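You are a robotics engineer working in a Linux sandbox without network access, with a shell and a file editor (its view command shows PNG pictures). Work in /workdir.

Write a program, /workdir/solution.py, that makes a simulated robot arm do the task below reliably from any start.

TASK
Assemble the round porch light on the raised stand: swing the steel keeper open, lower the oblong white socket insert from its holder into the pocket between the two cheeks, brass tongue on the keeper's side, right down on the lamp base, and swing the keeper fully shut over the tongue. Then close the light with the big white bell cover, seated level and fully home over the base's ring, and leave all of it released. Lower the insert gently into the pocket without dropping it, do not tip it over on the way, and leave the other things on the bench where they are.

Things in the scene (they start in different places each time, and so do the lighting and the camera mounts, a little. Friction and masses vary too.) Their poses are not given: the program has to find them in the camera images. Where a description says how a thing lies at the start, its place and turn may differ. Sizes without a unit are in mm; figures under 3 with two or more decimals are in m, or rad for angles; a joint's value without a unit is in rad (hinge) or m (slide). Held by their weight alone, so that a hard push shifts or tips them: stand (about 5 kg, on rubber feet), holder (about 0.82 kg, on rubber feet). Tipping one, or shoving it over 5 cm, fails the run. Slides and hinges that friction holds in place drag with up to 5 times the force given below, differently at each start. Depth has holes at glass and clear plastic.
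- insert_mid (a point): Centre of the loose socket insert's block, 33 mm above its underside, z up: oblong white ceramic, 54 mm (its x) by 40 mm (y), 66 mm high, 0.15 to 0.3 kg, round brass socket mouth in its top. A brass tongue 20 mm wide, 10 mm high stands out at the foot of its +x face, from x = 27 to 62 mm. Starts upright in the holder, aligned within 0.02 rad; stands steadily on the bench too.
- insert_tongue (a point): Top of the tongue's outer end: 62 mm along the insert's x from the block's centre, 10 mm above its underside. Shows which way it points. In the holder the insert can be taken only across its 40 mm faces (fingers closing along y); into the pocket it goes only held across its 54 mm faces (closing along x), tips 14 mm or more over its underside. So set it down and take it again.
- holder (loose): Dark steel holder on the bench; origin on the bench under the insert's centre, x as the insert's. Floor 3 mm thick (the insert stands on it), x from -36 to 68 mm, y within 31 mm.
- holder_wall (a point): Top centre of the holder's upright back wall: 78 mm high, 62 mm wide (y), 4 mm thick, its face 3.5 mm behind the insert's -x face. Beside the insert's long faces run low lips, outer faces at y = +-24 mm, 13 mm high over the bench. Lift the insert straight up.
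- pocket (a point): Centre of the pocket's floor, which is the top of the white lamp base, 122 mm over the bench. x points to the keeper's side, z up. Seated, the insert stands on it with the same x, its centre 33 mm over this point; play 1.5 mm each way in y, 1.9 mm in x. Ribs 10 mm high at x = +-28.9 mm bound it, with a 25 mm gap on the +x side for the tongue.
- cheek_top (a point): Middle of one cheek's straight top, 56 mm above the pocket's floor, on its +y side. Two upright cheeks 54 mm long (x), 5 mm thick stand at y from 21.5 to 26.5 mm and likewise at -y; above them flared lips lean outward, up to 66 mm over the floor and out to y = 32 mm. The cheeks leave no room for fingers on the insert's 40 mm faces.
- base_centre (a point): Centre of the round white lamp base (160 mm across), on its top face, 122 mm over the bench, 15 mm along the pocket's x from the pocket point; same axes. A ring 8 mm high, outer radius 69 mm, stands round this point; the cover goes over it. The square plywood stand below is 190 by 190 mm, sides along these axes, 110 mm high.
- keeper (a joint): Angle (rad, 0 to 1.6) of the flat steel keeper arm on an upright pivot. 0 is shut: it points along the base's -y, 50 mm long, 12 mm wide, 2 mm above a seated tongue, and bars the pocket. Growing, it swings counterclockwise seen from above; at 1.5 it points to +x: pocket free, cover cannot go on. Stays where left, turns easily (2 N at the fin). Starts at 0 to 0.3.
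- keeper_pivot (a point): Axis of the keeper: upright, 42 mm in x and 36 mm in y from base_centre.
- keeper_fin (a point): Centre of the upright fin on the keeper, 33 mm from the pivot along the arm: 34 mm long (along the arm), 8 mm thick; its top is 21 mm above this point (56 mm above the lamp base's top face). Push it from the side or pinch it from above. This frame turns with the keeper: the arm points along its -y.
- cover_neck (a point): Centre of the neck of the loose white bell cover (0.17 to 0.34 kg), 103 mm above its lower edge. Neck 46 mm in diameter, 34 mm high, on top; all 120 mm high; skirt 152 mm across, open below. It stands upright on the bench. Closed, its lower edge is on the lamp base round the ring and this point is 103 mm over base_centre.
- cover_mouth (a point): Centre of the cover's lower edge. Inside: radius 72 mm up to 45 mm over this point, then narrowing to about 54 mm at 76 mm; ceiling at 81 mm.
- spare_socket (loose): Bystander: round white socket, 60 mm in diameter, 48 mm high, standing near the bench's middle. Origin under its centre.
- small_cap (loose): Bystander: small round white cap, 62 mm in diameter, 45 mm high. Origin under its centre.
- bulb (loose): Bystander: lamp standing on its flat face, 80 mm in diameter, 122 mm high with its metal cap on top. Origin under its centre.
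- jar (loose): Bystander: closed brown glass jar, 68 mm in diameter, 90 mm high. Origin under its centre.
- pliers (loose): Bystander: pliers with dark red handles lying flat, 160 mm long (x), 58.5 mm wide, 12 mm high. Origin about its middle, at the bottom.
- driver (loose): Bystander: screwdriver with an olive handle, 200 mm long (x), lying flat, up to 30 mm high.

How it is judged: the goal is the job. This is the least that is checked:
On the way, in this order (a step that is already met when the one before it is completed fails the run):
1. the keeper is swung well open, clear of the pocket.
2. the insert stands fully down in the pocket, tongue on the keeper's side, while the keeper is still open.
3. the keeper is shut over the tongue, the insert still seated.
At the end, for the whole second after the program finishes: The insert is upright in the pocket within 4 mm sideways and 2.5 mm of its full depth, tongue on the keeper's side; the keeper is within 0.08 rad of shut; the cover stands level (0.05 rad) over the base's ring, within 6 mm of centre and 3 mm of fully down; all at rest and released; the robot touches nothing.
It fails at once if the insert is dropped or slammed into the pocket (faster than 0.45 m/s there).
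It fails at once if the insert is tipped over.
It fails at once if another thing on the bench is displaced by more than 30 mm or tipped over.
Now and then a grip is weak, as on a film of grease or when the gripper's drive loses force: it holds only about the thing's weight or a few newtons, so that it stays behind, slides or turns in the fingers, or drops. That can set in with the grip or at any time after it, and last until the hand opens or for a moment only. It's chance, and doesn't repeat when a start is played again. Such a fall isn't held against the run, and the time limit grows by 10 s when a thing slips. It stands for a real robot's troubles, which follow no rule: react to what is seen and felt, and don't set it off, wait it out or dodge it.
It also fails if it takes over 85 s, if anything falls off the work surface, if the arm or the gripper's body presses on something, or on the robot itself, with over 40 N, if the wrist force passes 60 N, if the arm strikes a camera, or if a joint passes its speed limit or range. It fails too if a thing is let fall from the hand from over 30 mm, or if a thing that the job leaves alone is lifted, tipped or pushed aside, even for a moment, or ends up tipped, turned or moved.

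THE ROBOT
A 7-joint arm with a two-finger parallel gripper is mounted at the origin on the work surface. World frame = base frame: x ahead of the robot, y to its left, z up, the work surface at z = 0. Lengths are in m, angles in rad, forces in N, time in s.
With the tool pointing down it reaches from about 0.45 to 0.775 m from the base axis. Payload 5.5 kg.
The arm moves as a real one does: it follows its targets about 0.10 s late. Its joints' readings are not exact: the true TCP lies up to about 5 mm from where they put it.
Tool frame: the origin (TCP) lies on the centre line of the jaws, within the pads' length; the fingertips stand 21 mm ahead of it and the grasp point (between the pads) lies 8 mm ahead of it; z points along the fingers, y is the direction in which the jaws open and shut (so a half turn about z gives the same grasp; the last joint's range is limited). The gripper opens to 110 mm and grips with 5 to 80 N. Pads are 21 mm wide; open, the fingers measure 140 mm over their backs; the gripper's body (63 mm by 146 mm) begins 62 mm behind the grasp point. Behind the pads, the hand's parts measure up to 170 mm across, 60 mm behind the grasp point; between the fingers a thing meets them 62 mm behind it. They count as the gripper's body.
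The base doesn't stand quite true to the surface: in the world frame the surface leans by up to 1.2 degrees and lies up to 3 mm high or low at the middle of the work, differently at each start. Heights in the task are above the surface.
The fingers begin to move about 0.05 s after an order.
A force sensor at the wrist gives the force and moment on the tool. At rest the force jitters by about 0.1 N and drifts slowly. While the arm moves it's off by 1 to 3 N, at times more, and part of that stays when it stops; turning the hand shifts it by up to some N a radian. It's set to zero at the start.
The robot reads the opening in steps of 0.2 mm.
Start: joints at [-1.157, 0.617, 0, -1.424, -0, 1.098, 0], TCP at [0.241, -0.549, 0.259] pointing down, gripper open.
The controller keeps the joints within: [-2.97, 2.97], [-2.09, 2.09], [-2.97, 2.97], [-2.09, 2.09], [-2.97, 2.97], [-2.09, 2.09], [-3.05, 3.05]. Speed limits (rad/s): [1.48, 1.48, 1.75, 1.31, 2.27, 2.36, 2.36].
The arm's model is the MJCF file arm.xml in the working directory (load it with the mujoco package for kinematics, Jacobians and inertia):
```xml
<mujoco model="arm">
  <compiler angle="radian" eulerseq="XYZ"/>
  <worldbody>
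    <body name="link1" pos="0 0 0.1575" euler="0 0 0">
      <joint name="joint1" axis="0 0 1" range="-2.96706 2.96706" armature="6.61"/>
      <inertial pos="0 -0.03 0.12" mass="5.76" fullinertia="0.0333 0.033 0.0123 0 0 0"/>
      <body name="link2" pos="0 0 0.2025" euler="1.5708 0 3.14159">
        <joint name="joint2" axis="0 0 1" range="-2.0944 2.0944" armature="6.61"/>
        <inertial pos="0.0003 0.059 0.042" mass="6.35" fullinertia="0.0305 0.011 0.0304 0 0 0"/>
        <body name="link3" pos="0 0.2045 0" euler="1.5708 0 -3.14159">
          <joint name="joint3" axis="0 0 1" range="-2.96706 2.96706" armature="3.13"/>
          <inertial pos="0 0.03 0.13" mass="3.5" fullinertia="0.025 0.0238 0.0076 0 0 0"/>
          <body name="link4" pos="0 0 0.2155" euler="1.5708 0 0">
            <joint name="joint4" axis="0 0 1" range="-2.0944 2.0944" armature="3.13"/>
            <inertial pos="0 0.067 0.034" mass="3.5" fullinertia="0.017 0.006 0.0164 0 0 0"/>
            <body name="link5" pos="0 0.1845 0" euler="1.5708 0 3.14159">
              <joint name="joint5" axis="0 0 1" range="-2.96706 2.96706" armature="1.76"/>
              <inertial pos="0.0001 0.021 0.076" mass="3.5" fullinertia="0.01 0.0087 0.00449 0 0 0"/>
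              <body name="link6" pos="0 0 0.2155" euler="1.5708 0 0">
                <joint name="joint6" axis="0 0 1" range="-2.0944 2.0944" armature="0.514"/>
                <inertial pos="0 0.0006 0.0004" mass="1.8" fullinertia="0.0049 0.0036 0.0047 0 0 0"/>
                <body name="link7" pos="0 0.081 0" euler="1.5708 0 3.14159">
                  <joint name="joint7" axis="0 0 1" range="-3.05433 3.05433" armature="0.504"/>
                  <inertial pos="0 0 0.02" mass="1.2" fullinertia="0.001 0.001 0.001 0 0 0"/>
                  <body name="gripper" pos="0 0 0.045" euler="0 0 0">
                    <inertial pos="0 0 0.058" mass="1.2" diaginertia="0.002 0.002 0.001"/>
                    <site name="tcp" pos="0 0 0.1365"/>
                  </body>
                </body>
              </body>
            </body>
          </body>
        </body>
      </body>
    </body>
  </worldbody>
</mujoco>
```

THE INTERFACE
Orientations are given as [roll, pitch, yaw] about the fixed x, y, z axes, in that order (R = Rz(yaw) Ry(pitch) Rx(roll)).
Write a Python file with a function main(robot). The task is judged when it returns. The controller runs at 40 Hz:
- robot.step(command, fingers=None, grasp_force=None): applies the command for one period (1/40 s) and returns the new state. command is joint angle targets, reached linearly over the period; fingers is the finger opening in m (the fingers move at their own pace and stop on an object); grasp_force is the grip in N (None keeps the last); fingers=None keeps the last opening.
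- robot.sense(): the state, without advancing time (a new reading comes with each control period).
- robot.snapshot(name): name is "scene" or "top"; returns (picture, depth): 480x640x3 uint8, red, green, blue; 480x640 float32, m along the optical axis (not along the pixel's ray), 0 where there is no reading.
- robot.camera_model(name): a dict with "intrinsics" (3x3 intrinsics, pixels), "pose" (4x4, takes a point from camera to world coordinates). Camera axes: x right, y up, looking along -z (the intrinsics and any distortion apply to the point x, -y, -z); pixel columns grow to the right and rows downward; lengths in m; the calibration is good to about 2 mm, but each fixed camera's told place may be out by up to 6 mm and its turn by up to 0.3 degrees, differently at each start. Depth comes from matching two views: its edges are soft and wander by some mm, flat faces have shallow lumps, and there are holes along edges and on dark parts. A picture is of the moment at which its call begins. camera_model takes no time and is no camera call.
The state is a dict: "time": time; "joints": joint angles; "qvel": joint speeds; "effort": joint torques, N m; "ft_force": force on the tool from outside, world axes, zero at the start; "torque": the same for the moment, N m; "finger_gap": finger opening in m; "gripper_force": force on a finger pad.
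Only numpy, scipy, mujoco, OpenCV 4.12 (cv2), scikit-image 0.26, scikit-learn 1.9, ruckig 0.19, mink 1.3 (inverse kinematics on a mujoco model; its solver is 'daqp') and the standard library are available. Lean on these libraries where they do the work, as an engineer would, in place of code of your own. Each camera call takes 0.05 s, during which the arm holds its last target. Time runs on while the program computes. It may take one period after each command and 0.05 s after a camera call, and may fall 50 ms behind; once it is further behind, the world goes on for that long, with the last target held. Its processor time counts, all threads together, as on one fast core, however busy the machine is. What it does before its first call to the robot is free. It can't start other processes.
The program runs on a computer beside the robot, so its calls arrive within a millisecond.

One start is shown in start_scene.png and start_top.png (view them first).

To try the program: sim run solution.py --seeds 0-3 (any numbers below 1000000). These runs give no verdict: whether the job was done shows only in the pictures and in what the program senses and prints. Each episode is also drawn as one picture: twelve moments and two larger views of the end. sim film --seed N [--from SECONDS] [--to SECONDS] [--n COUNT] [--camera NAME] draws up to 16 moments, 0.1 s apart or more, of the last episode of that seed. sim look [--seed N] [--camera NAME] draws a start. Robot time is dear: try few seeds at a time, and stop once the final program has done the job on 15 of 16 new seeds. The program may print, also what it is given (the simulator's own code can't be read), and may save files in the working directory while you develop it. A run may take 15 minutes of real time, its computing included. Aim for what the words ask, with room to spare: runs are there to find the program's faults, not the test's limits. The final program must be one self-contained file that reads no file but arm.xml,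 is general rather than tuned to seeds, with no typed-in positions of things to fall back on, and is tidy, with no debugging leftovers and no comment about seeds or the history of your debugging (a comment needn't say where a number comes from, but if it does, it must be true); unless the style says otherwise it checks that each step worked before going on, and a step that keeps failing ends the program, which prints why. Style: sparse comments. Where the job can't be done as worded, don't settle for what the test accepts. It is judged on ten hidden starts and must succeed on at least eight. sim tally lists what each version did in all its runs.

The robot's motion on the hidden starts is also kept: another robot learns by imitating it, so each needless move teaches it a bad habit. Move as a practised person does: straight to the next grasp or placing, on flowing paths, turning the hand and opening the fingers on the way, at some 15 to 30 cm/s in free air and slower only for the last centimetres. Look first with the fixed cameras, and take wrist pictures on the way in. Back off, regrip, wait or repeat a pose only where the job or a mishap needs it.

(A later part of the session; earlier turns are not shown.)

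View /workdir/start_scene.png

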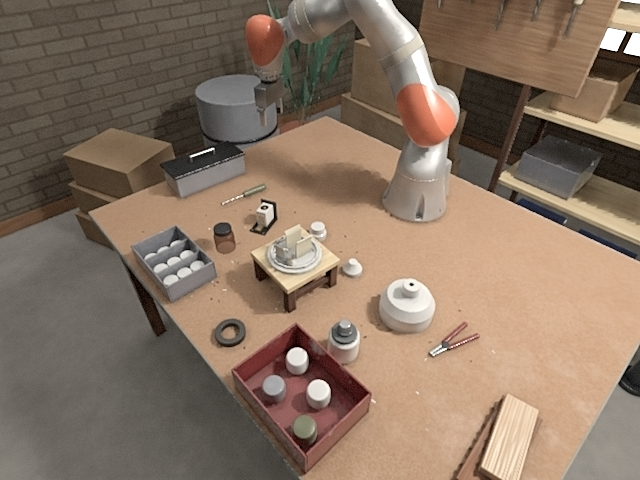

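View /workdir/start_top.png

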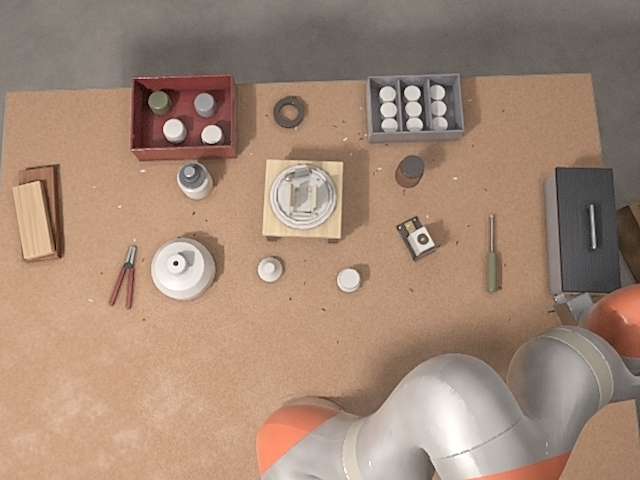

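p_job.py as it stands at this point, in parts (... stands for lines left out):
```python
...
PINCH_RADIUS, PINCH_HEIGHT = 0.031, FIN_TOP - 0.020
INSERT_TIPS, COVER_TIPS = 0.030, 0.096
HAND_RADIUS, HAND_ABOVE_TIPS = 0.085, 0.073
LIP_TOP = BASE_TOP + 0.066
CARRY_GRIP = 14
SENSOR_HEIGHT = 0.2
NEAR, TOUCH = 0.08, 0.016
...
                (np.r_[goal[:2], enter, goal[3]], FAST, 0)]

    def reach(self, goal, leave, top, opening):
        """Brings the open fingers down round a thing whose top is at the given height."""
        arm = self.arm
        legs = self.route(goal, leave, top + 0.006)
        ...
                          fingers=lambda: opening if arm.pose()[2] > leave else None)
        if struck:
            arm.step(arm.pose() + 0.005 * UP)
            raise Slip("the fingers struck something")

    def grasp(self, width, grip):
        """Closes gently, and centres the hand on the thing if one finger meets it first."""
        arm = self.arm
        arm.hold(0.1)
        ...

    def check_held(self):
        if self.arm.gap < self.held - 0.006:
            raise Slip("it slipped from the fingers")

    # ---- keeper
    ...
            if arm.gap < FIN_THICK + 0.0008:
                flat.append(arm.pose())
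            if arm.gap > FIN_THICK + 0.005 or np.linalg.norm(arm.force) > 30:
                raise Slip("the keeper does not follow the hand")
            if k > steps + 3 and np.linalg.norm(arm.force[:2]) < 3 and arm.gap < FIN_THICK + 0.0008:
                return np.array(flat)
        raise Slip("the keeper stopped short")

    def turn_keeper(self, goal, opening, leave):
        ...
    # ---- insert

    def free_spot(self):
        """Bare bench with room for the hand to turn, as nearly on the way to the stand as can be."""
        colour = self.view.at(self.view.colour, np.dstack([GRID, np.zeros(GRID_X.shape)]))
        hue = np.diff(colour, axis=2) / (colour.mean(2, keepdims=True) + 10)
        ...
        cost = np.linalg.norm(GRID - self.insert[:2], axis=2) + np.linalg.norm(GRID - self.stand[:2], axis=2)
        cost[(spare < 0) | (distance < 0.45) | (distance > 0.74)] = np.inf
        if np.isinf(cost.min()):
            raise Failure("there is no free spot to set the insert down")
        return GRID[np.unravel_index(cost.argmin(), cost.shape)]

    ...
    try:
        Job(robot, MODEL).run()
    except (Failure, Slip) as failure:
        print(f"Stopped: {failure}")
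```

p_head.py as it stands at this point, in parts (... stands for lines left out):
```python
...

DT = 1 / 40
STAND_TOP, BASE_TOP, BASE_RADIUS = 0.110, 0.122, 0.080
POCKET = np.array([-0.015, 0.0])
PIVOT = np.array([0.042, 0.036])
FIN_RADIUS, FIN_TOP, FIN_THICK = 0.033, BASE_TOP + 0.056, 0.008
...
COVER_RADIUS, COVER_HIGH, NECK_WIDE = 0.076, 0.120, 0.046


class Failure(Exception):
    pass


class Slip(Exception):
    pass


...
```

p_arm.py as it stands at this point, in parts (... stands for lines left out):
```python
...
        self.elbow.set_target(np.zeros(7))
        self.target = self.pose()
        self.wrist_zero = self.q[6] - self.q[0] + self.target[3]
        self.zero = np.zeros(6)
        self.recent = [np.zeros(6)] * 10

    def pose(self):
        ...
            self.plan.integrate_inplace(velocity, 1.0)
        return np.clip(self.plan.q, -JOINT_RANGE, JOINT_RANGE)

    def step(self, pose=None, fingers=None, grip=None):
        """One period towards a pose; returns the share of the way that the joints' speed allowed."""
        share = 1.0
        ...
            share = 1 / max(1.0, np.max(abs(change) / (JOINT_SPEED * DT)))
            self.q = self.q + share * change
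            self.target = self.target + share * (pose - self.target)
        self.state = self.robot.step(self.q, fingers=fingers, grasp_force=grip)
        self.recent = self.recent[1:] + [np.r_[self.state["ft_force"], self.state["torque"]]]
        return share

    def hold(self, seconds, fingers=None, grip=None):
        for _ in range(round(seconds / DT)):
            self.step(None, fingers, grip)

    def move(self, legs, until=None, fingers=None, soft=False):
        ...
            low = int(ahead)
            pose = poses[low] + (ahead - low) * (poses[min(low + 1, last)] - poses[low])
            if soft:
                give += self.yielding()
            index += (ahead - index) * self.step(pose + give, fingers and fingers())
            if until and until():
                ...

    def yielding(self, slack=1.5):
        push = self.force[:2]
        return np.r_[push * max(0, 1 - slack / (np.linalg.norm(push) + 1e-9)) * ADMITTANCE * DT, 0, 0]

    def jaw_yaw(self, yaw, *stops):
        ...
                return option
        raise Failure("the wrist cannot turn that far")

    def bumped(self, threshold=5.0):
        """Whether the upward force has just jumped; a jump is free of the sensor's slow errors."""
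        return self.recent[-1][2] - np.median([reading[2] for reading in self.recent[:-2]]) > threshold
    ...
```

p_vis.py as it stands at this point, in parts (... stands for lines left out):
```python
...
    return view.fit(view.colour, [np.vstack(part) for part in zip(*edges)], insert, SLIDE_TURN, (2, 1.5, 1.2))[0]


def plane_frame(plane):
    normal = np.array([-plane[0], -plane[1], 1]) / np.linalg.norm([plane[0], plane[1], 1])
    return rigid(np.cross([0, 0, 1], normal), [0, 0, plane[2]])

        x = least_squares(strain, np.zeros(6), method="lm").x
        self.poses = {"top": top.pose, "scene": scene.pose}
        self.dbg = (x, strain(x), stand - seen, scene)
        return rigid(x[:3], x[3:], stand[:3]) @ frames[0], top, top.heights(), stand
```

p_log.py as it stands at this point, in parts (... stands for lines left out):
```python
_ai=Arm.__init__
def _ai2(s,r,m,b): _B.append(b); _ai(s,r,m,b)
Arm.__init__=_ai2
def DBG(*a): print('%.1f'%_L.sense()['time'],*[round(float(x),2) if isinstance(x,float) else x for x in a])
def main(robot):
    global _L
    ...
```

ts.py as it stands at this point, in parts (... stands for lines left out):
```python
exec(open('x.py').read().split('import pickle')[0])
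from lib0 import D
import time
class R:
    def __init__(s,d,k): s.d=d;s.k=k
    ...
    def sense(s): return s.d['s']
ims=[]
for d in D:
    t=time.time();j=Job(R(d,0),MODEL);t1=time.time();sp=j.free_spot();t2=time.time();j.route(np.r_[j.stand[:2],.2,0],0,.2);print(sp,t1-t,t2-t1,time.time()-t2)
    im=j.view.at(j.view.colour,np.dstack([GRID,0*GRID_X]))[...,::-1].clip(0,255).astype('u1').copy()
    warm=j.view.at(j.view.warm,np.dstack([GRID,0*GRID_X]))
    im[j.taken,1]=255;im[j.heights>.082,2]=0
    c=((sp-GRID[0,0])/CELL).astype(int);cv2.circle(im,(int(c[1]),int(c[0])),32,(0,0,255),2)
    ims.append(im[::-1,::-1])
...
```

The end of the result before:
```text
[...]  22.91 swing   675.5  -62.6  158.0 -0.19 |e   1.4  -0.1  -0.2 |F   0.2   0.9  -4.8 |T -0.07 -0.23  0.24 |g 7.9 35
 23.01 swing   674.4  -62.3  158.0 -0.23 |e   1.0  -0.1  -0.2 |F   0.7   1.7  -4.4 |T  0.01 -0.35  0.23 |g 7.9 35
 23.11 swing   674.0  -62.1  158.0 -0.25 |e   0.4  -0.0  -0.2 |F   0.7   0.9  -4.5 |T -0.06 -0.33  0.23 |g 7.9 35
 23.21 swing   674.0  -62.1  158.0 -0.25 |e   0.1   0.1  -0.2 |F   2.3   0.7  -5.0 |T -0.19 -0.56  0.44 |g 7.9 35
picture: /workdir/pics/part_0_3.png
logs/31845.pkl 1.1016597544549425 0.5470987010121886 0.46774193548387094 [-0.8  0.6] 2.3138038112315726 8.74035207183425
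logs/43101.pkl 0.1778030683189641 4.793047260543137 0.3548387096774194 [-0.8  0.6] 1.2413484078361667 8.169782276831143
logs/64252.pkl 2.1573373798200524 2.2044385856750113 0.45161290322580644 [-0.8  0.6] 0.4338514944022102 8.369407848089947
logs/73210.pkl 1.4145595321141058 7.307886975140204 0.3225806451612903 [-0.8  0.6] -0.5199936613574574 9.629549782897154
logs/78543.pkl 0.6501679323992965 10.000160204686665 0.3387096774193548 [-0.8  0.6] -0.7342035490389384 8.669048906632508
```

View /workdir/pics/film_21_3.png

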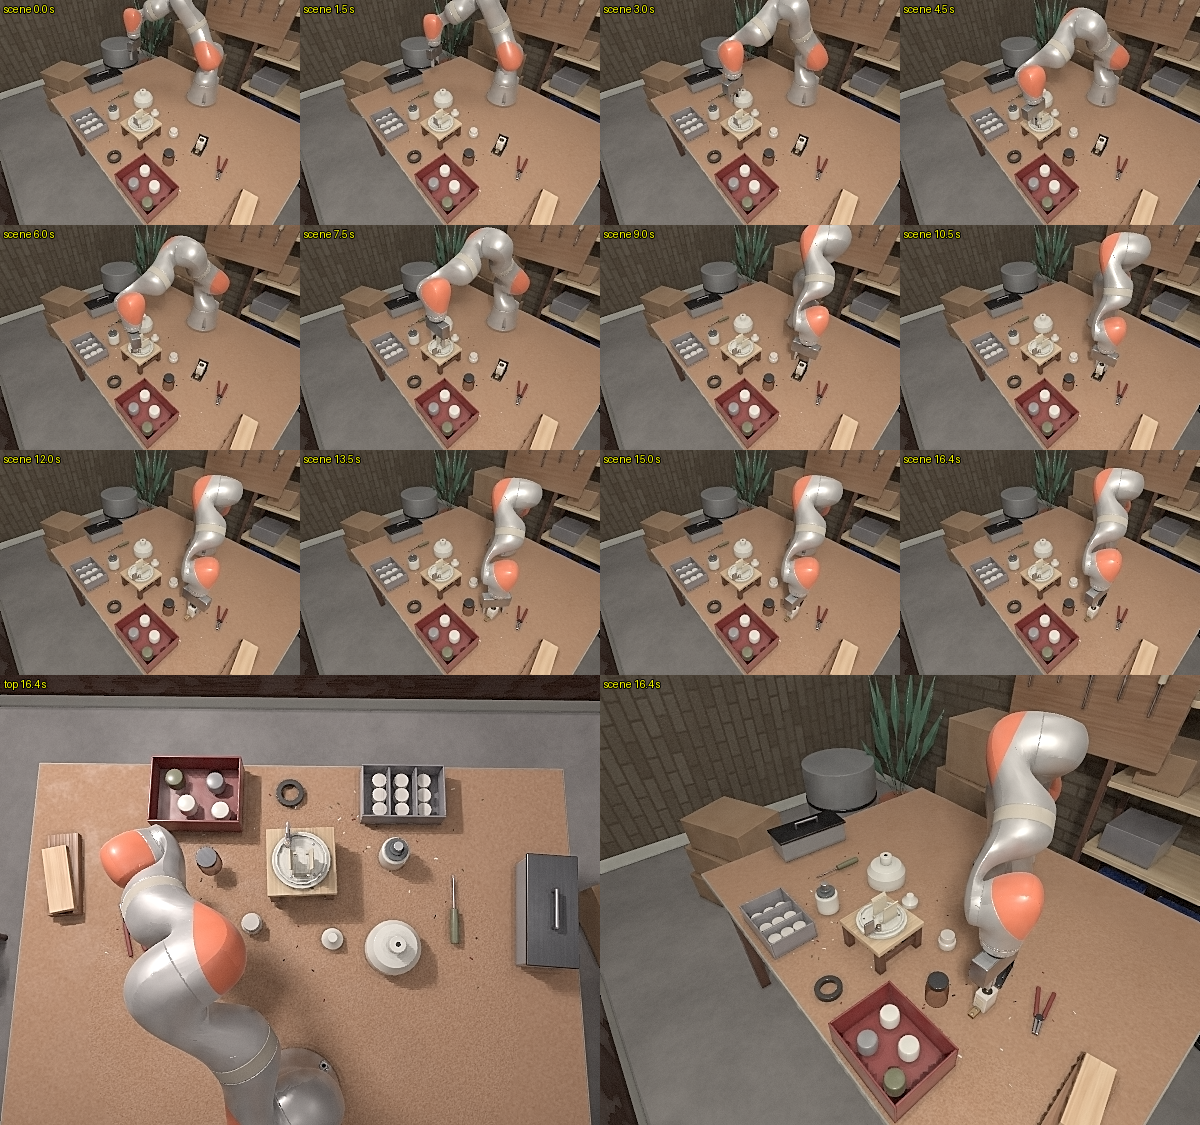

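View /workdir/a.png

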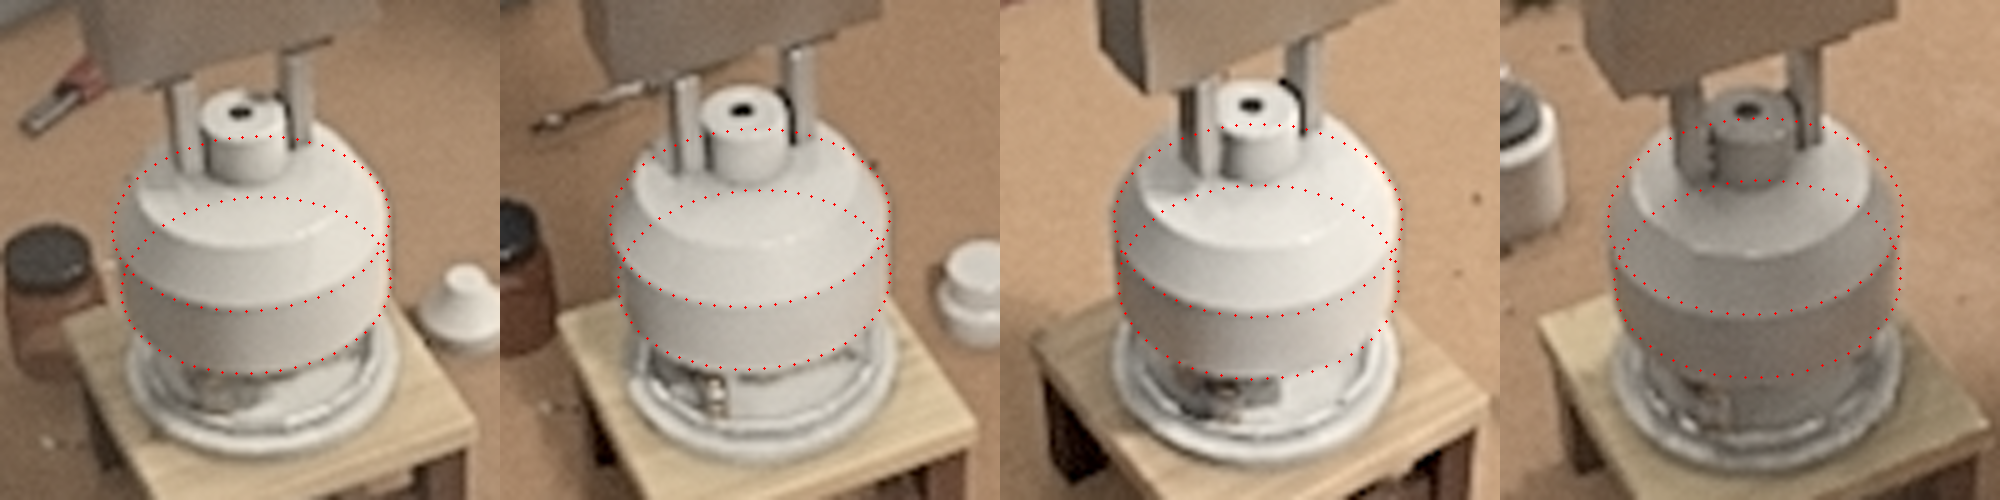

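```bash
cd /workdir; cat > p_job.py <<'E'
# ---------------------------------------------------------------- the job

KEEPER_START, KEEPER_OPEN = 0.15, 1.5
PINCH_RADIUS, PINCH_HEIGHT = 0.031, FIN_TOP - 0.020
INSERT_TIPS, COVER_TIPS = 0.030, 0.096  # fingertips over the held thing's underside
HAND_RADIUS, HAND_ABOVE_TIPS = 0.085, 0.073
SENSOR_ABOVE_TIPS = 0.2
CARRY_GRIP, PINCH_GRIP = 14, 35  # with a light grip the pads slide before a landing gets hard
NEAR, TOUCH = 0.08, 0.016
SEATED = 0.005
TRIES = 4
UP = np.array([0, 0, 1.0, 0])


def sideways(xy):
    return np.r_[xy, 0, 0]


class Job:
    def __init__(self, robot, model):
        self.cameras = Cameras(robot)
        bench, view, heights, self.stand = self.cameras.survey()
        self.cover = find_cover(view, heights, self.stand)
        self.insert = face_tongue(view, find_insert(view, heights, HOLDER_FLOOR))
        self.holder = self.insert.copy()
        self.map_bench(view, heights)
        self.arm = Arm(robot, model, bench)
        self.keeper = KEEPER_START
        self.leave = 0.0  # the height to which the hand must rise straight from where it is
        self.held = None

    def run(self):
        self.open_keeper()
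        self.install_insert()
        self.turn_keeper(0.0, 0.030)
        self.install_cover()

    # ---- the bench

    def on_stand(self, xy):
        return self.stand[:2] + turn(xy, self.stand[3])

    def paint(self, pose, low, high, top):
        local = turn(GRID - pose[:2], -pose[3])
        self.heights[np.all((local > low) & (local < high), axis=2)] = top

    def map_bench(self, view, heights):
        """Depth rounds off corners and misses flat things, so known shapes and odd colours are drawn in."""
        colour = view.at(view.colour, np.dstack([GRID, np.zeros(GRID_X.shape)]))
        hue = np.diff(colour, axis=2) / (colour.mean(2, keepdims=True) + 10)
        odd = np.linalg.norm(hue - np.median(hue[::4, ::4], axis=(0, 1)), axis=2) > 0.13
        things = remove_small_objects(odd | (heights > 0.02), max_size=60)
        self.heights = np.where(things, np.maximum(heights, 0.015), 0)
        self.paint(self.stand, (-0.097, -0.097), (0.097, 0.097), STAND_TOP)
        self.paint(self.stand, (-0.06, -0.06), (0.06, 0.06), BASE_TOP + 0.008)
        self.paint(self.stand, (-0.045, -0.033), (0.095, 0.045), LIP_TOP)
        self.paint(self.holder, (-0.040, -0.036), (0.070, 0.036), 0.015)
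        self.paint(self.holder, (-0.036, -0.031), (-0.028, 0.031), HOLDER_WALL)

    def tallest(self, places, radius):
        things = self.heights[::2, ::2] > 0
        cells, tops = GRID[::2, ::2][things], self.heights[::2, ::2][things]
        return np.array([tops[np.sum((cells - xy) ** 2, axis=1) < radius ** 2].max(initial=0) for xy in places])

    def free_spot(self):
        """Bare bench with room for the hand to turn, as nearly on the way to the stand as can be."""
        def room(mask):
            return cv2.distanceTransform((~mask).astype(np.uint8), cv2.DIST_L2, 5) * CELL

        spare = np.minimum(room(self.heights > 0) - 0.078, room(self.heights > 0.082) - HAND_RADIUS - 0.025)
        distance = np.linalg.norm(GRID, axis=2)
        cost = np.linalg.norm(GRID - self.insert[:2], axis=2) + np.linalg.norm(GRID - self.stand[:2], axis=2)
        cost[(spare < 0) | (distance < 0.45) | (distance > 0.74)] = np.inf
        if np.isinf(cost.min()):
            raise Failure("there is no free spot to set the insert down")
        return GRID[np.unravel_index(cost.argmin(), cost.shape)]

    def route(self, goal, enter, radius=0.055, below=0.0):
        """Legs up, over all things on the way, and down to the height `enter` above the goal.

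        What hangs in the hand reaches `below` the fingertips and `radius` around them.
        """
        start, share, margin, corner = self.arm.target, np.linspace(0, 1, 16), 0.03, 0.04
        places = start[:2] + share[:, None] * (goal[:2] - start[:2])
        need = np.maximum(self.tallest(places, radius) + below,
                          self.tallest(places, HAND_RADIUS + 0.01) - HAND_ABOVE_TIPS)
        first, second = linprog([1, 1], -np.c_[1 - share, share], -(need + margin),
                                bounds=[(max(self.leave + margin, start[2]), None), (enter + margin, None)]).x
        return [(np.r_[start[:2], first, start[3]], FAST, min(corner, first - self.leave)),
                (np.r_[goal[:2], second, goal[3]], FAST, min(corner, second - enter)),
                (np.r_[goal[:2], enter, goal[3]], FAST, 0)]

    def look_again(self):
        """Swings the arm outward, clear of the top camera's view, and maps the bench anew."""
        arm = self.arm
        self.held = None
        bearing = np.arctan2(arm.target[1], arm.target[0])
        swing = np.copysign(0.7, bearing)
        goal = np.r_[0.58 * unit(bearing + swing), 0.25, arm.target[3] + swing]
        self.leave = arm.target[2] + 0.02
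        arm.move(self.route(goal, goal[2])[:2])
        arm.hold(0.15)
        self.leave = 0.0
        view = self.cameras.look("top")
        heights = view.heights()
        self.map_bench(view, heights)
        return view, heights

    # ---- taking and placing

    def reach(self, goal, top, opening):
        """Brings the open fingers down round a thing whose top is at the given height."""
        arm = self.arm
        legs = self.route(goal, top + 0.006) + [(goal, NEAR, 0)]
        if arm.move(legs, lambda: arm.bumped(12), lambda: opening if arm.pose()[2] > self.leave else None):
            arm.step(arm.pose() + 0.005 * UP)
            self.leave = top + 0.004
            raise Mishap("the fingers struck something")
        self.leave = top + 0.004

    def grasp(self, width, grip):
        """Closes gently, and centres the hand on the thing if one finger meets it first."""
        arm = self.arm
        arm.hold(0.1)
        arm.tare(2)
        arm.grip, opening, jaws = 8, arm.gap, unit(arm.target[3])
        start = arm.target  # DBG
        for _ in range(80):
            # The moment shows a push on a finger far more finely than the force does.
            push, spare = turn(arm.torque[:2], np.pi / 2) @ jaws / SENSOR_ABOVE_TIPS, max(arm.gap - width, 0)
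            pushed = abs(push) > (0.35 if spare > 0.003 else 2)
            speed = np.sign(push) * min(abs(push) * ADMITTANCE + 3 * spare, 0.025) * pushed
            opening = max(opening - (0.07 if spare < 0.014 else 0.12) * DT, width - 0.006)
            arm.step(arm.target + sideways(speed * DT * jaws), opening)
            if spare < 0.003 and not pushed and opening < width - 0.005:
                break
        arm.grip = grip
        arm.hold(0.1, 0.0)
        DBG('grasp', (arm.target - start)[:2] @ jaws * 1e3, arm.gap * 1e3, _, arm.state['gripper_force'])  # DBG
        if abs(arm.gap - width) > 0.003:
            closed = arm.gap
            self.release(width + 0.016)
            raise Mishap(f"the fingers closed to {closed * 1000:.0f} mm, not {width * 1000:.0f} mm")
        self.held = width

    def release(self, opening):
        self.held = None
        self.arm.hold(0.175, opening)
        if self.arm.gap < opening - 0.012:
            self.arm.hold(0.15)

    def mind_grip(self, in_the_air):
        arm = self.arm
        if arm.gap < self.held - 0.006:
            raise Mishap("it slipped from the fingers")
        if arm.state["gripper_force"] > 1.5 * CARRY_GRIP:
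            arm.grip = CARRY_GRIP
        elif in_the_air and arm.state["gripper_force"] < 0.75 * CARRY_GRIP:
            arm.grip = min(1.5 * arm.grip, 80)
            DBG('sag', arm.grip, arm.state['gripper_force']) if arm.grip < 80 else None  # DBG

    def lower(self, legs, goal, tips):
        """Follows the legs and goes on down until the held thing lands.

        Returns its height over the goal and where, from the hand's axis, it touches (None if nothing was felt).
        """
        arm = self.arm
        enter = legs[-1][0][2] if legs else np.inf

        def landed():
            in_the_air = arm.target[2] > enter or np.linalg.norm(arm.target[:2] - goal[:2]) > 0.008
            self.mind_grip(in_the_air)
            if in_the_air and arm.bumped(20):
                raise Failure("the thing in the hand struck something")
            if in_the_air:
                arm.tare()
            return not in_the_air and arm.force[2] > 8

        if legs:
            legs = legs + [(goal + 0.013 * UP, NEAR, 0)]
        felt = arm.move(legs + [(goal - 0.006 * UP, TOUCH, 0)], landed, soft=True)
        here, force, torque = np.r_[arm.target[:2], arm.pose()[2], arm.target[3]], arm.force, arm.torque
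        # The arm lags, so it takes a step back to stop it at once.
        arm.step(here + 0.0005 * UP)
        force, torque = force + arm.force, torque + arm.torque
        arm.step(here)
        contact = (turn(torque[:2], np.pi / 2) - (SENSOR_ABOVE_TIPS + tips) * force[:2]) / max(force[2], 1)
        DBG('land', felt, (here[2] - goal[2]) * 1e3, force, contact * 1e3, (arm.target - goal)[:2] * 1e3)  # DBG
        return here[2] - goal[2], contact if felt else None

    def seat(self, legs, goal, tips, sidestep):
        """Lowers the held thing into its seat, stepping aside while it lands high. True if it was felt to go home."""
        arm = self.arm
        first, contact = early, _ = self.lower(legs, goal, tips)
        for attempt in range(TRIES):
            if contact is None or early < max(SEATED, first - SEATED):
                break
            shift, raised = sideways(sidestep(contact, attempt)), arm.target + 0.001 * UP
            arm.move([(raised, TOUCH, 0)])
            arm.hold(0.05)
            arm.tare(2)
            along = shift[:3] / np.linalg.norm(shift)
            walled = arm.move([(raised + shift, 0.01, 0), (raised + shift, 0.01, 0)], lambda: arm.force @ along < -4)
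            DBG('sidestep', shift * 1e3, walled)  # DBG
            if walled:
                # It is between the walls of its seat after all, and only hangs lower in the fingers.
                arm.move([(np.r_[arm.pose()[:2] - 0.0015 * along[:2], raised[2:]], TOUCH, 0)])
            early, contact = self.lower([], np.r_[arm.target[:2], goal[2:]], tips)
            if walled:
                return False
        return contact is not None and early < max(SEATED, first - SEATED)

    # ---- the keeper

    def swing(self, goal, flat):
        """Turns the pinched fin to an angle, yielding to its pivot; notes the hand's poses while the pads lie flat."""
        arm = self.arm
        begin, (_, _, height, yaw), radius = self.keeper, arm.target, PINCH_RADIUS
        pivot = arm.target[:2] - radius * unit(self.stand[3] + begin - np.pi / 2)
        steps = int((0.5 + abs(goal - begin)) / DT)
        for k in range(1, steps + 30):
            t = min(k / steps, 1)
            self.keeper = begin + (goal - begin) * t * t * (3 - 2 * t)
            outward = unit(self.stand[3] + self.keeper - np.pi / 2)
            give = 1.5 * arm.yielding(0.5)
            # Being pulled along the swing means that the pivot is farther off than thought.
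            longer = 8 * t * (1 - t) * give @ turn(outward, np.sign(goal - begin) * np.pi / 2)
            radius, pivot = radius + longer, pivot + give - longer * outward
            height += 0.1 * ADMITTANCE * arm.force[2] * DT
            arm.step(np.r_[pivot + radius * outward, height, yaw + self.keeper - begin])
            if arm.gap > FIN_THICK + 0.003 or np.linalg.norm(arm.force) > 25:
                raise Mishap("the keeper does not follow the hand")
            if arm.gap < FIN_THICK + 0.0008:
                flat.append(arm.pose())
                if k > steps + 2 and np.linalg.norm(arm.force[:2]) < 5:
                    return
        raise Mishap("the keeper stopped short")

    def turn_keeper(self, goal, opening):
        arm, flat = self.arm, []
        fin = self.on_stand(PIVOT + turn([0, -PINCH_RADIUS], self.keeper))
        yaw = arm.jaw_yaw(self.stand[3] + self.keeper, (fin, 0), (fin, goal - self.keeper))
        self.reach(np.r_[fin, PINCH_HEIGHT, yaw], FIN_TOP, opening)
        self.leave = LIP_TOP + 0.002
        for _ in range(TRIES):
            try:
                self.grasp(FIN_THICK, PINCH_GRIP)
                self.swing(goal, flat)
                return np.array(flat)
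            except Mishap as mishap:
                print(f"Keeper: {mishap}")
            finally:
                self.release(0.020)
        raise Failure("the keeper cannot be swung")

    def open_keeper(self):
        flat = self.turn_keeper(KEEPER_OPEN, 0.048)
        # While the pads lie flat on the fin, the plane midway between them holds the pivot.
        normals = unit(flat[:, 3]).T
        off = (normals * (flat[:, :2] - self.on_stand(PIVOT))).sum(1)
        shift = np.linalg.solve(normals.T @ normals + 0.02 * np.eye(2), normals.T @ off)
        DBG('shift', shift * 1e3, len(flat), np.std(off - normals @ shift) * 1e3)  # DBG
        self.arm.bench = self.arm.bench @ rigid([0, 0, 0], [*shift, 0])
        self.arm.target = self.arm.target - sideways(shift)

    # ---- the insert

    def insert_grip(self, across, half_span):
        """Height for the fingertips, raised where neighbours are in the way of the fingers or the hand."""
        centre, jaws = self.insert[:2], unit(self.insert[3] + across)
        fingers = self.tallest(centre + np.outer([-half_span, half_span], jaws), 0.016).max()
        hand = self.tallest(centre + np.outer([-0.045, 0, 0.045], jaws), 0.045).max() - HAND_ABOVE_TIPS
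        return max(INSERT_TIPS, max(fingers, hand) + 0.008 - self.insert[2])

    def move_to_bench(self):
        """Takes the insert across its width, stands it on the bench and turns the open hand round it."""
        arm, spot = self.arm, self.free_spot()
        tips = min(self.insert_grip(np.pi / 2, 0.039), INSERT_HIGH - 0.016)
        DBG('tips', tips * 1e3, spot * 1e3)  # DBG
        twist = wrap(self.stand[3] - self.insert[3])
        yaw = arm.jaw_yaw(self.insert[3] + np.pi / 2, (self.insert, 0), (spot, twist))
        self.reach(np.r_[self.insert[:2], self.insert[2] + tips, yaw], HOLDER_WALL, 0.062)
        self.grasp(INSERT_WIDE, CARRY_GRIP)
        self.leave = HOLDER_WALL + tips - 0.02
        goal = np.r_[spot, tips, yaw + twist]
        try:
            early, _ = self.lower(self.route(goal, tips + 0.04, 0.07, tips), goal, tips)
        finally:
            self.insert[3] += arm.target[3] - yaw
        self.release(0.092)
        self.insert[:3] = [*arm.target[:2], early if abs(early) < 0.003 else 0]
        yaw = arm.jaw_yaw(self.insert[3], (spot, 0), (self.stand, 0))
        arm.move([(np.r_[self.insert[:2], self.insert[2] + INSERT_TIPS, yaw], FAST, 0)])

    def put_in_pocket(self):
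        arm, along = self.arm, unit(self.stand[3])
        self.grasp(INSERT_LONG, CARRY_GRIP)
        self.leave = INSERT_TIPS + 0.05
        yaw, sides = arm.target[3], []
        goal = np.r_[self.on_stand(POCKET), BASE_TOP + INSERT_TIPS, yaw + wrap(self.stand[3] - self.insert[3])]

        def off_the_rib(contact, attempt):
            sides.append(-np.sign(contact @ along))
            return goal[:2] + sides[0] * (0.003, -0.003, 0.006, -0.006)[attempt] * along - arm.target[:2]

        try:
            self.seat(self.route(goal, LIP_TOP + INSERT_TIPS + 0.004, 0.07, INSERT_TIPS), goal, INSERT_TIPS, off_the_rib)
        finally:
            self.insert[3] += arm.target[3] - yaw
        self.release(0.068)
        self.leave = LIP_TOP + 0.004

    def install_insert(self):
        """If it was not felt to go home, the keeper will tell: it only shuts over a seated tongue."""
        arm, direct = self.arm, False
        for _ in range(TRIES):
            try:
                if direct:
                    twist = wrap(self.stand[3] - self.insert[3])
                    yaw = arm.jaw_yaw(self.insert[3], (self.insert, 0), (self.stand, twist))
                    self.reach(np.r_[self.insert[:2], INSERT_TIPS, yaw], INSERT_HIGH, 0.076)
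                else:
                    self.move_to_bench()
                return self.put_in_pocket()
            except Mishap as mishap:
                print(f"Insert: {mishap}")
            view, heights = self.look_again()
            if in_pocket(view, self.on_stand(POCKET)):
                return
            found = find_insert(view, heights, 0.0)
            found[3] = self.insert[3] + wrap(found[3] - self.insert[3], np.pi)
            by_holder = np.linalg.norm(found[:2] - self.holder[:2]) < 0.04
            self.insert = found + by_holder * HOLDER_FLOOR * UP
            if not by_holder:
                self.paint(found, (-0.042, -0.035), (0.066, 0.035), 0.015)
            direct = not by_holder and self.insert_grip(0, 0.046) <= INSERT_TIPS
            DBG('found', found * 1e3, by_holder, direct)  # DBG
        raise Failure("the insert keeps slipping")

    # ---- the cover

    def put_cover(self):
        arm = self.arm
        yaw = arm.jaw_yaw(arm.target[3], (self.cover, 0), (self.stand, 0))
        self.reach(np.r_[self.cover[:2], self.cover[2] + COVER_TIPS, yaw], self.cover[2] + COVER_HIGH, 0.072)
        self.grasp(NECK_WIDE, CARRY_GRIP)
        goal = np.r_[self.stand[:2], BASE_TOP + COVER_TIPS, yaw]
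        if self.cover[2] > 0:
            legs = [(arm.target + 0.02 * UP, NEAR, 0.005), (goal + 0.02 * UP, NEAR, 0)]
        else:
            self.heights[np.linalg.norm(GRID - self.cover[:2], axis=2) < COVER_RADIUS + 0.012] = 0
            self.leave = COVER_TIPS + 0.07
            legs = self.route(goal, LIP_TOP + COVER_TIPS - 0.01, COVER_RADIUS + 0.01, COVER_TIPS)
        home = self.seat(legs, goal, COVER_TIPS, lambda contact, _: 0.0035 * contact / np.linalg.norm(contact))
        self.release(0.072)
        if not home:
            raise Mishap("it was not felt to go home")
        arm.move([(arm.target + 0.07 * UP, FAST, 0)])

    def install_cover(self):
        for _ in range(TRIES):
            try:
                return self.put_cover()
            except Mishap as mishap:
                print(f"Cover: {mishap}")
            view, heights = self.look_again()
            neck = neck_on_stand(view, self.stand)
            DBG('neck', None if neck is None else (neck - self.stand[:2]) * 1e3)  # DBG
            if neck is None:
                self.cover = find_cover(view, heights, self.stand)
            elif np.linalg.norm(neck - self.stand[:2]) < 0.005:
                return
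            else:
                # Caught on the ring it leans outward, and its middle is half the ring's height up.
                self.cover = np.r_[neck, BASE_TOP + 0.004, 0]
                self.paint(self.stand, (-0.06, -0.06), (0.06, 0.06), BASE_TOP + COVER_HIGH + 0.008)
        raise Failure("the cover cannot be seated")


MODEL = mujoco.MjModel.from_xml_path("arm.xml")


def main(robot):
    cv2.setNumThreads(1)
    try:
        Job(robot, MODEL).run()
        print("Done: the insert is seated, the keeper shut and the cover on.")
    except (Failure, Mishap) as failure:
        print(f"Stopped: {failure}")
E
python - <<'E'
import re
s=open('p_head.py').read()
s=s.replace('''class Failure(Exception):
    pass''','''class Failure(Exception):
    """The job cannot go on."""''').replace('''class Slip(Exception):
    pass''','''class Mishap(Exception):
    """A step went wrong and may be tried again."""''').replace("POCKET = np","LIP_TOP = BASE_TOP + 0.066\nPOCKET = np")
open('p_head.py','w').write(s)
s=open('p_arm.py').read()
s=s.replace("def step(self, pose=None, fingers=None, grip=None)","def step(self, pose=None, fingers=None)").replace("grasp_force=grip","grasp_force=self.grip")
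s=s.replace("def hold(self, seconds, fingers=None, grip=None)","def hold(self, seconds, fingers=None)").replace("self.step(None, fingers, grip)","self.step(None, fingers)")
s=s.replace("        self.zero = np.zeros(6)\n","        self.grip = None\n        self.zero = np.zeros(6)\n")
s=s.replace("give += self.yielding()","give[:2] += self.yielding()").replace("np.r_[push * max(0, 1 - slack / (np.linalg.norm(push) + 1e-9)) * ADMITTANCE * DT, 0, 0]","push * max(0, 1 - slack / (np.linalg.norm(push) + 1e-9)) * ADMITTANCE * DT")
s=s.replace("threshold=5.0","threshold")
open('p_arm.py','w').write(s)
s=open('p_vis.py').read()
s=s.replace("def plane_frame(",'''def dark_spot(view, centre, search, inner, outer):
    """The point near `centre`, at its height, that is darkest within one band of radii against another."""
    offsets = np.moveaxis(np.mgrid[-60:61, -60:61], 0, 2) * 0.001
    flat = view.at(view.bright, centre + np.dstack([offsets, np.zeros((121, 121))]))
    radius = np.linalg.norm(offsets, axis=2)
    dark, light = (cv2.filter2D(flat, -1, band / band.sum()) for band in
                   (((radius > low) & (radius < high))[35:86, 35:86].astype(float) for low, high in (inner, outer)))
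    contrast = np.where(radius < search, 1 - dark / light, 0)
    cell = np.unravel_index(contrast.argmax(), contrast.shape)
    return centre[:2] + offsets[cell], contrast[cell]


def in_pocket(view, pocket):
    """Whether the insert's mouth shows where a seated insert's would."""
    _, contrast = dark_spot(view, np.r_[pocket, LIP_TOP], 0.008, (0.006, 0.012), (0.016, 0.019))
    DBG('mouth', contrast)  # DBG
    return contrast > 0.35


def neck_on_stand(view, stand):
    """Where the hole in the cover's neck is if the cover is on the stand, else None."""
    top = BASE_TOP + COVER_HIGH
    points = view.cloud(2)
    if np.sum((np.linalg.norm(points[:, :2] - stand[:2], axis=1) < 0.06) & (abs(points[:, 2] - top) < 0.03)) < 25:
        return None
    neck, contrast = dark_spot(view, np.r_[stand[:2], top], 0.035, (-1, 0.005), (0.009, 0.017))
    DBG('hole', contrast)  # DBG
    if contrast < 0.3:
        raise Failure("the cover lies askew on the stand")
    return neck


def plane_frame(''')
s=s.replace("stand - seen, scene)\n","stand - seen, scene)  # DBG\n")
open('p_vis.py','w').write(s)
s=open('p_log.py').read()
s=s.replace("if isinstance(x,float)","if isinstance(x,(float,np.floating))")
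open('p_log.py','w').write(s)
E
sh mk.sh; sed -i 's/im\[j.taken,1\]=255;/im[j.heights>0,1]=255;/; s/,0,.2);print/,.2);print/; s/j.view.at(j.view.colour/V.at(V.colour/; /warm=/d; s/^    im=V/    V=j.cameras.look("top");print(j.insert_grip(np.pi\/2,.039),in_pocket(V,j.on_stand(POCKET)),neck_on_stand(V,j.stand));im=V/; s/^import time/import time;DBG=print/' ts.py; OMP_NUM_THREADS=1 python ts.py
```

View /workdir/a.png

```text
[0.642 0.138] 0.4991614818572998 0.02250528335571289 0.012169122695922852
mouth 0.1061365
0.03 False None
[0.552 0.358] 0.47194623947143555 0.019462108612060547 0.011505126953125
mouth 0.0
0.03 False None
[0.448 0.05 ] 0.5417883396148682 0.02224135398864746 0.01288604736328125
mouth 0.02076602
0.03 False None
[ 0.406 -0.196] 0.4617929458618164 0.02390122413635254 0.013070821762084961
mouth 0.15100336
0.03 False None
[ 0.494 -0.342] 0.4874846935272217 0.018642425537109375 0.010694026947021484
mouth 0.12372637
0.03 False None
[ 0.342 -0.298] 0.41473817825317383 0.019758224487304688 0.012374162673950195
mouth 0.0
0.03 False None
[0.508 0.38 ] 0.4356865882873535 0.019626617431640625 0.010219097137451172
mouth 0.035748065
0.03 False None
[ 0.402 -0.252] 0.43650007247924805 0.020229816436767578 0.013814926147460938
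mouth 0.043549597
0.03 False None
[0.368 0.264] 0.4721846580505371 0.019143342971801758 0.010714530944824219
mouth 0.15215039
0.032953439772129056 False None
[ 0.546 -0.342] 0.42442941665649414 0.020216703414916992 0.010303258895874023
mouth 0.266434
0.03044223275780678 False None
[0.642 0.158] 0.42043161392211914 0.019031047821044922 0.011001110076904297
mouth 0.034297884
0.03 False None
[0.494 0.21 ] 0.4183783531188965 0.01963353157043457 0.010180950164794922
mouth 0.09826839
0.03 False None
```

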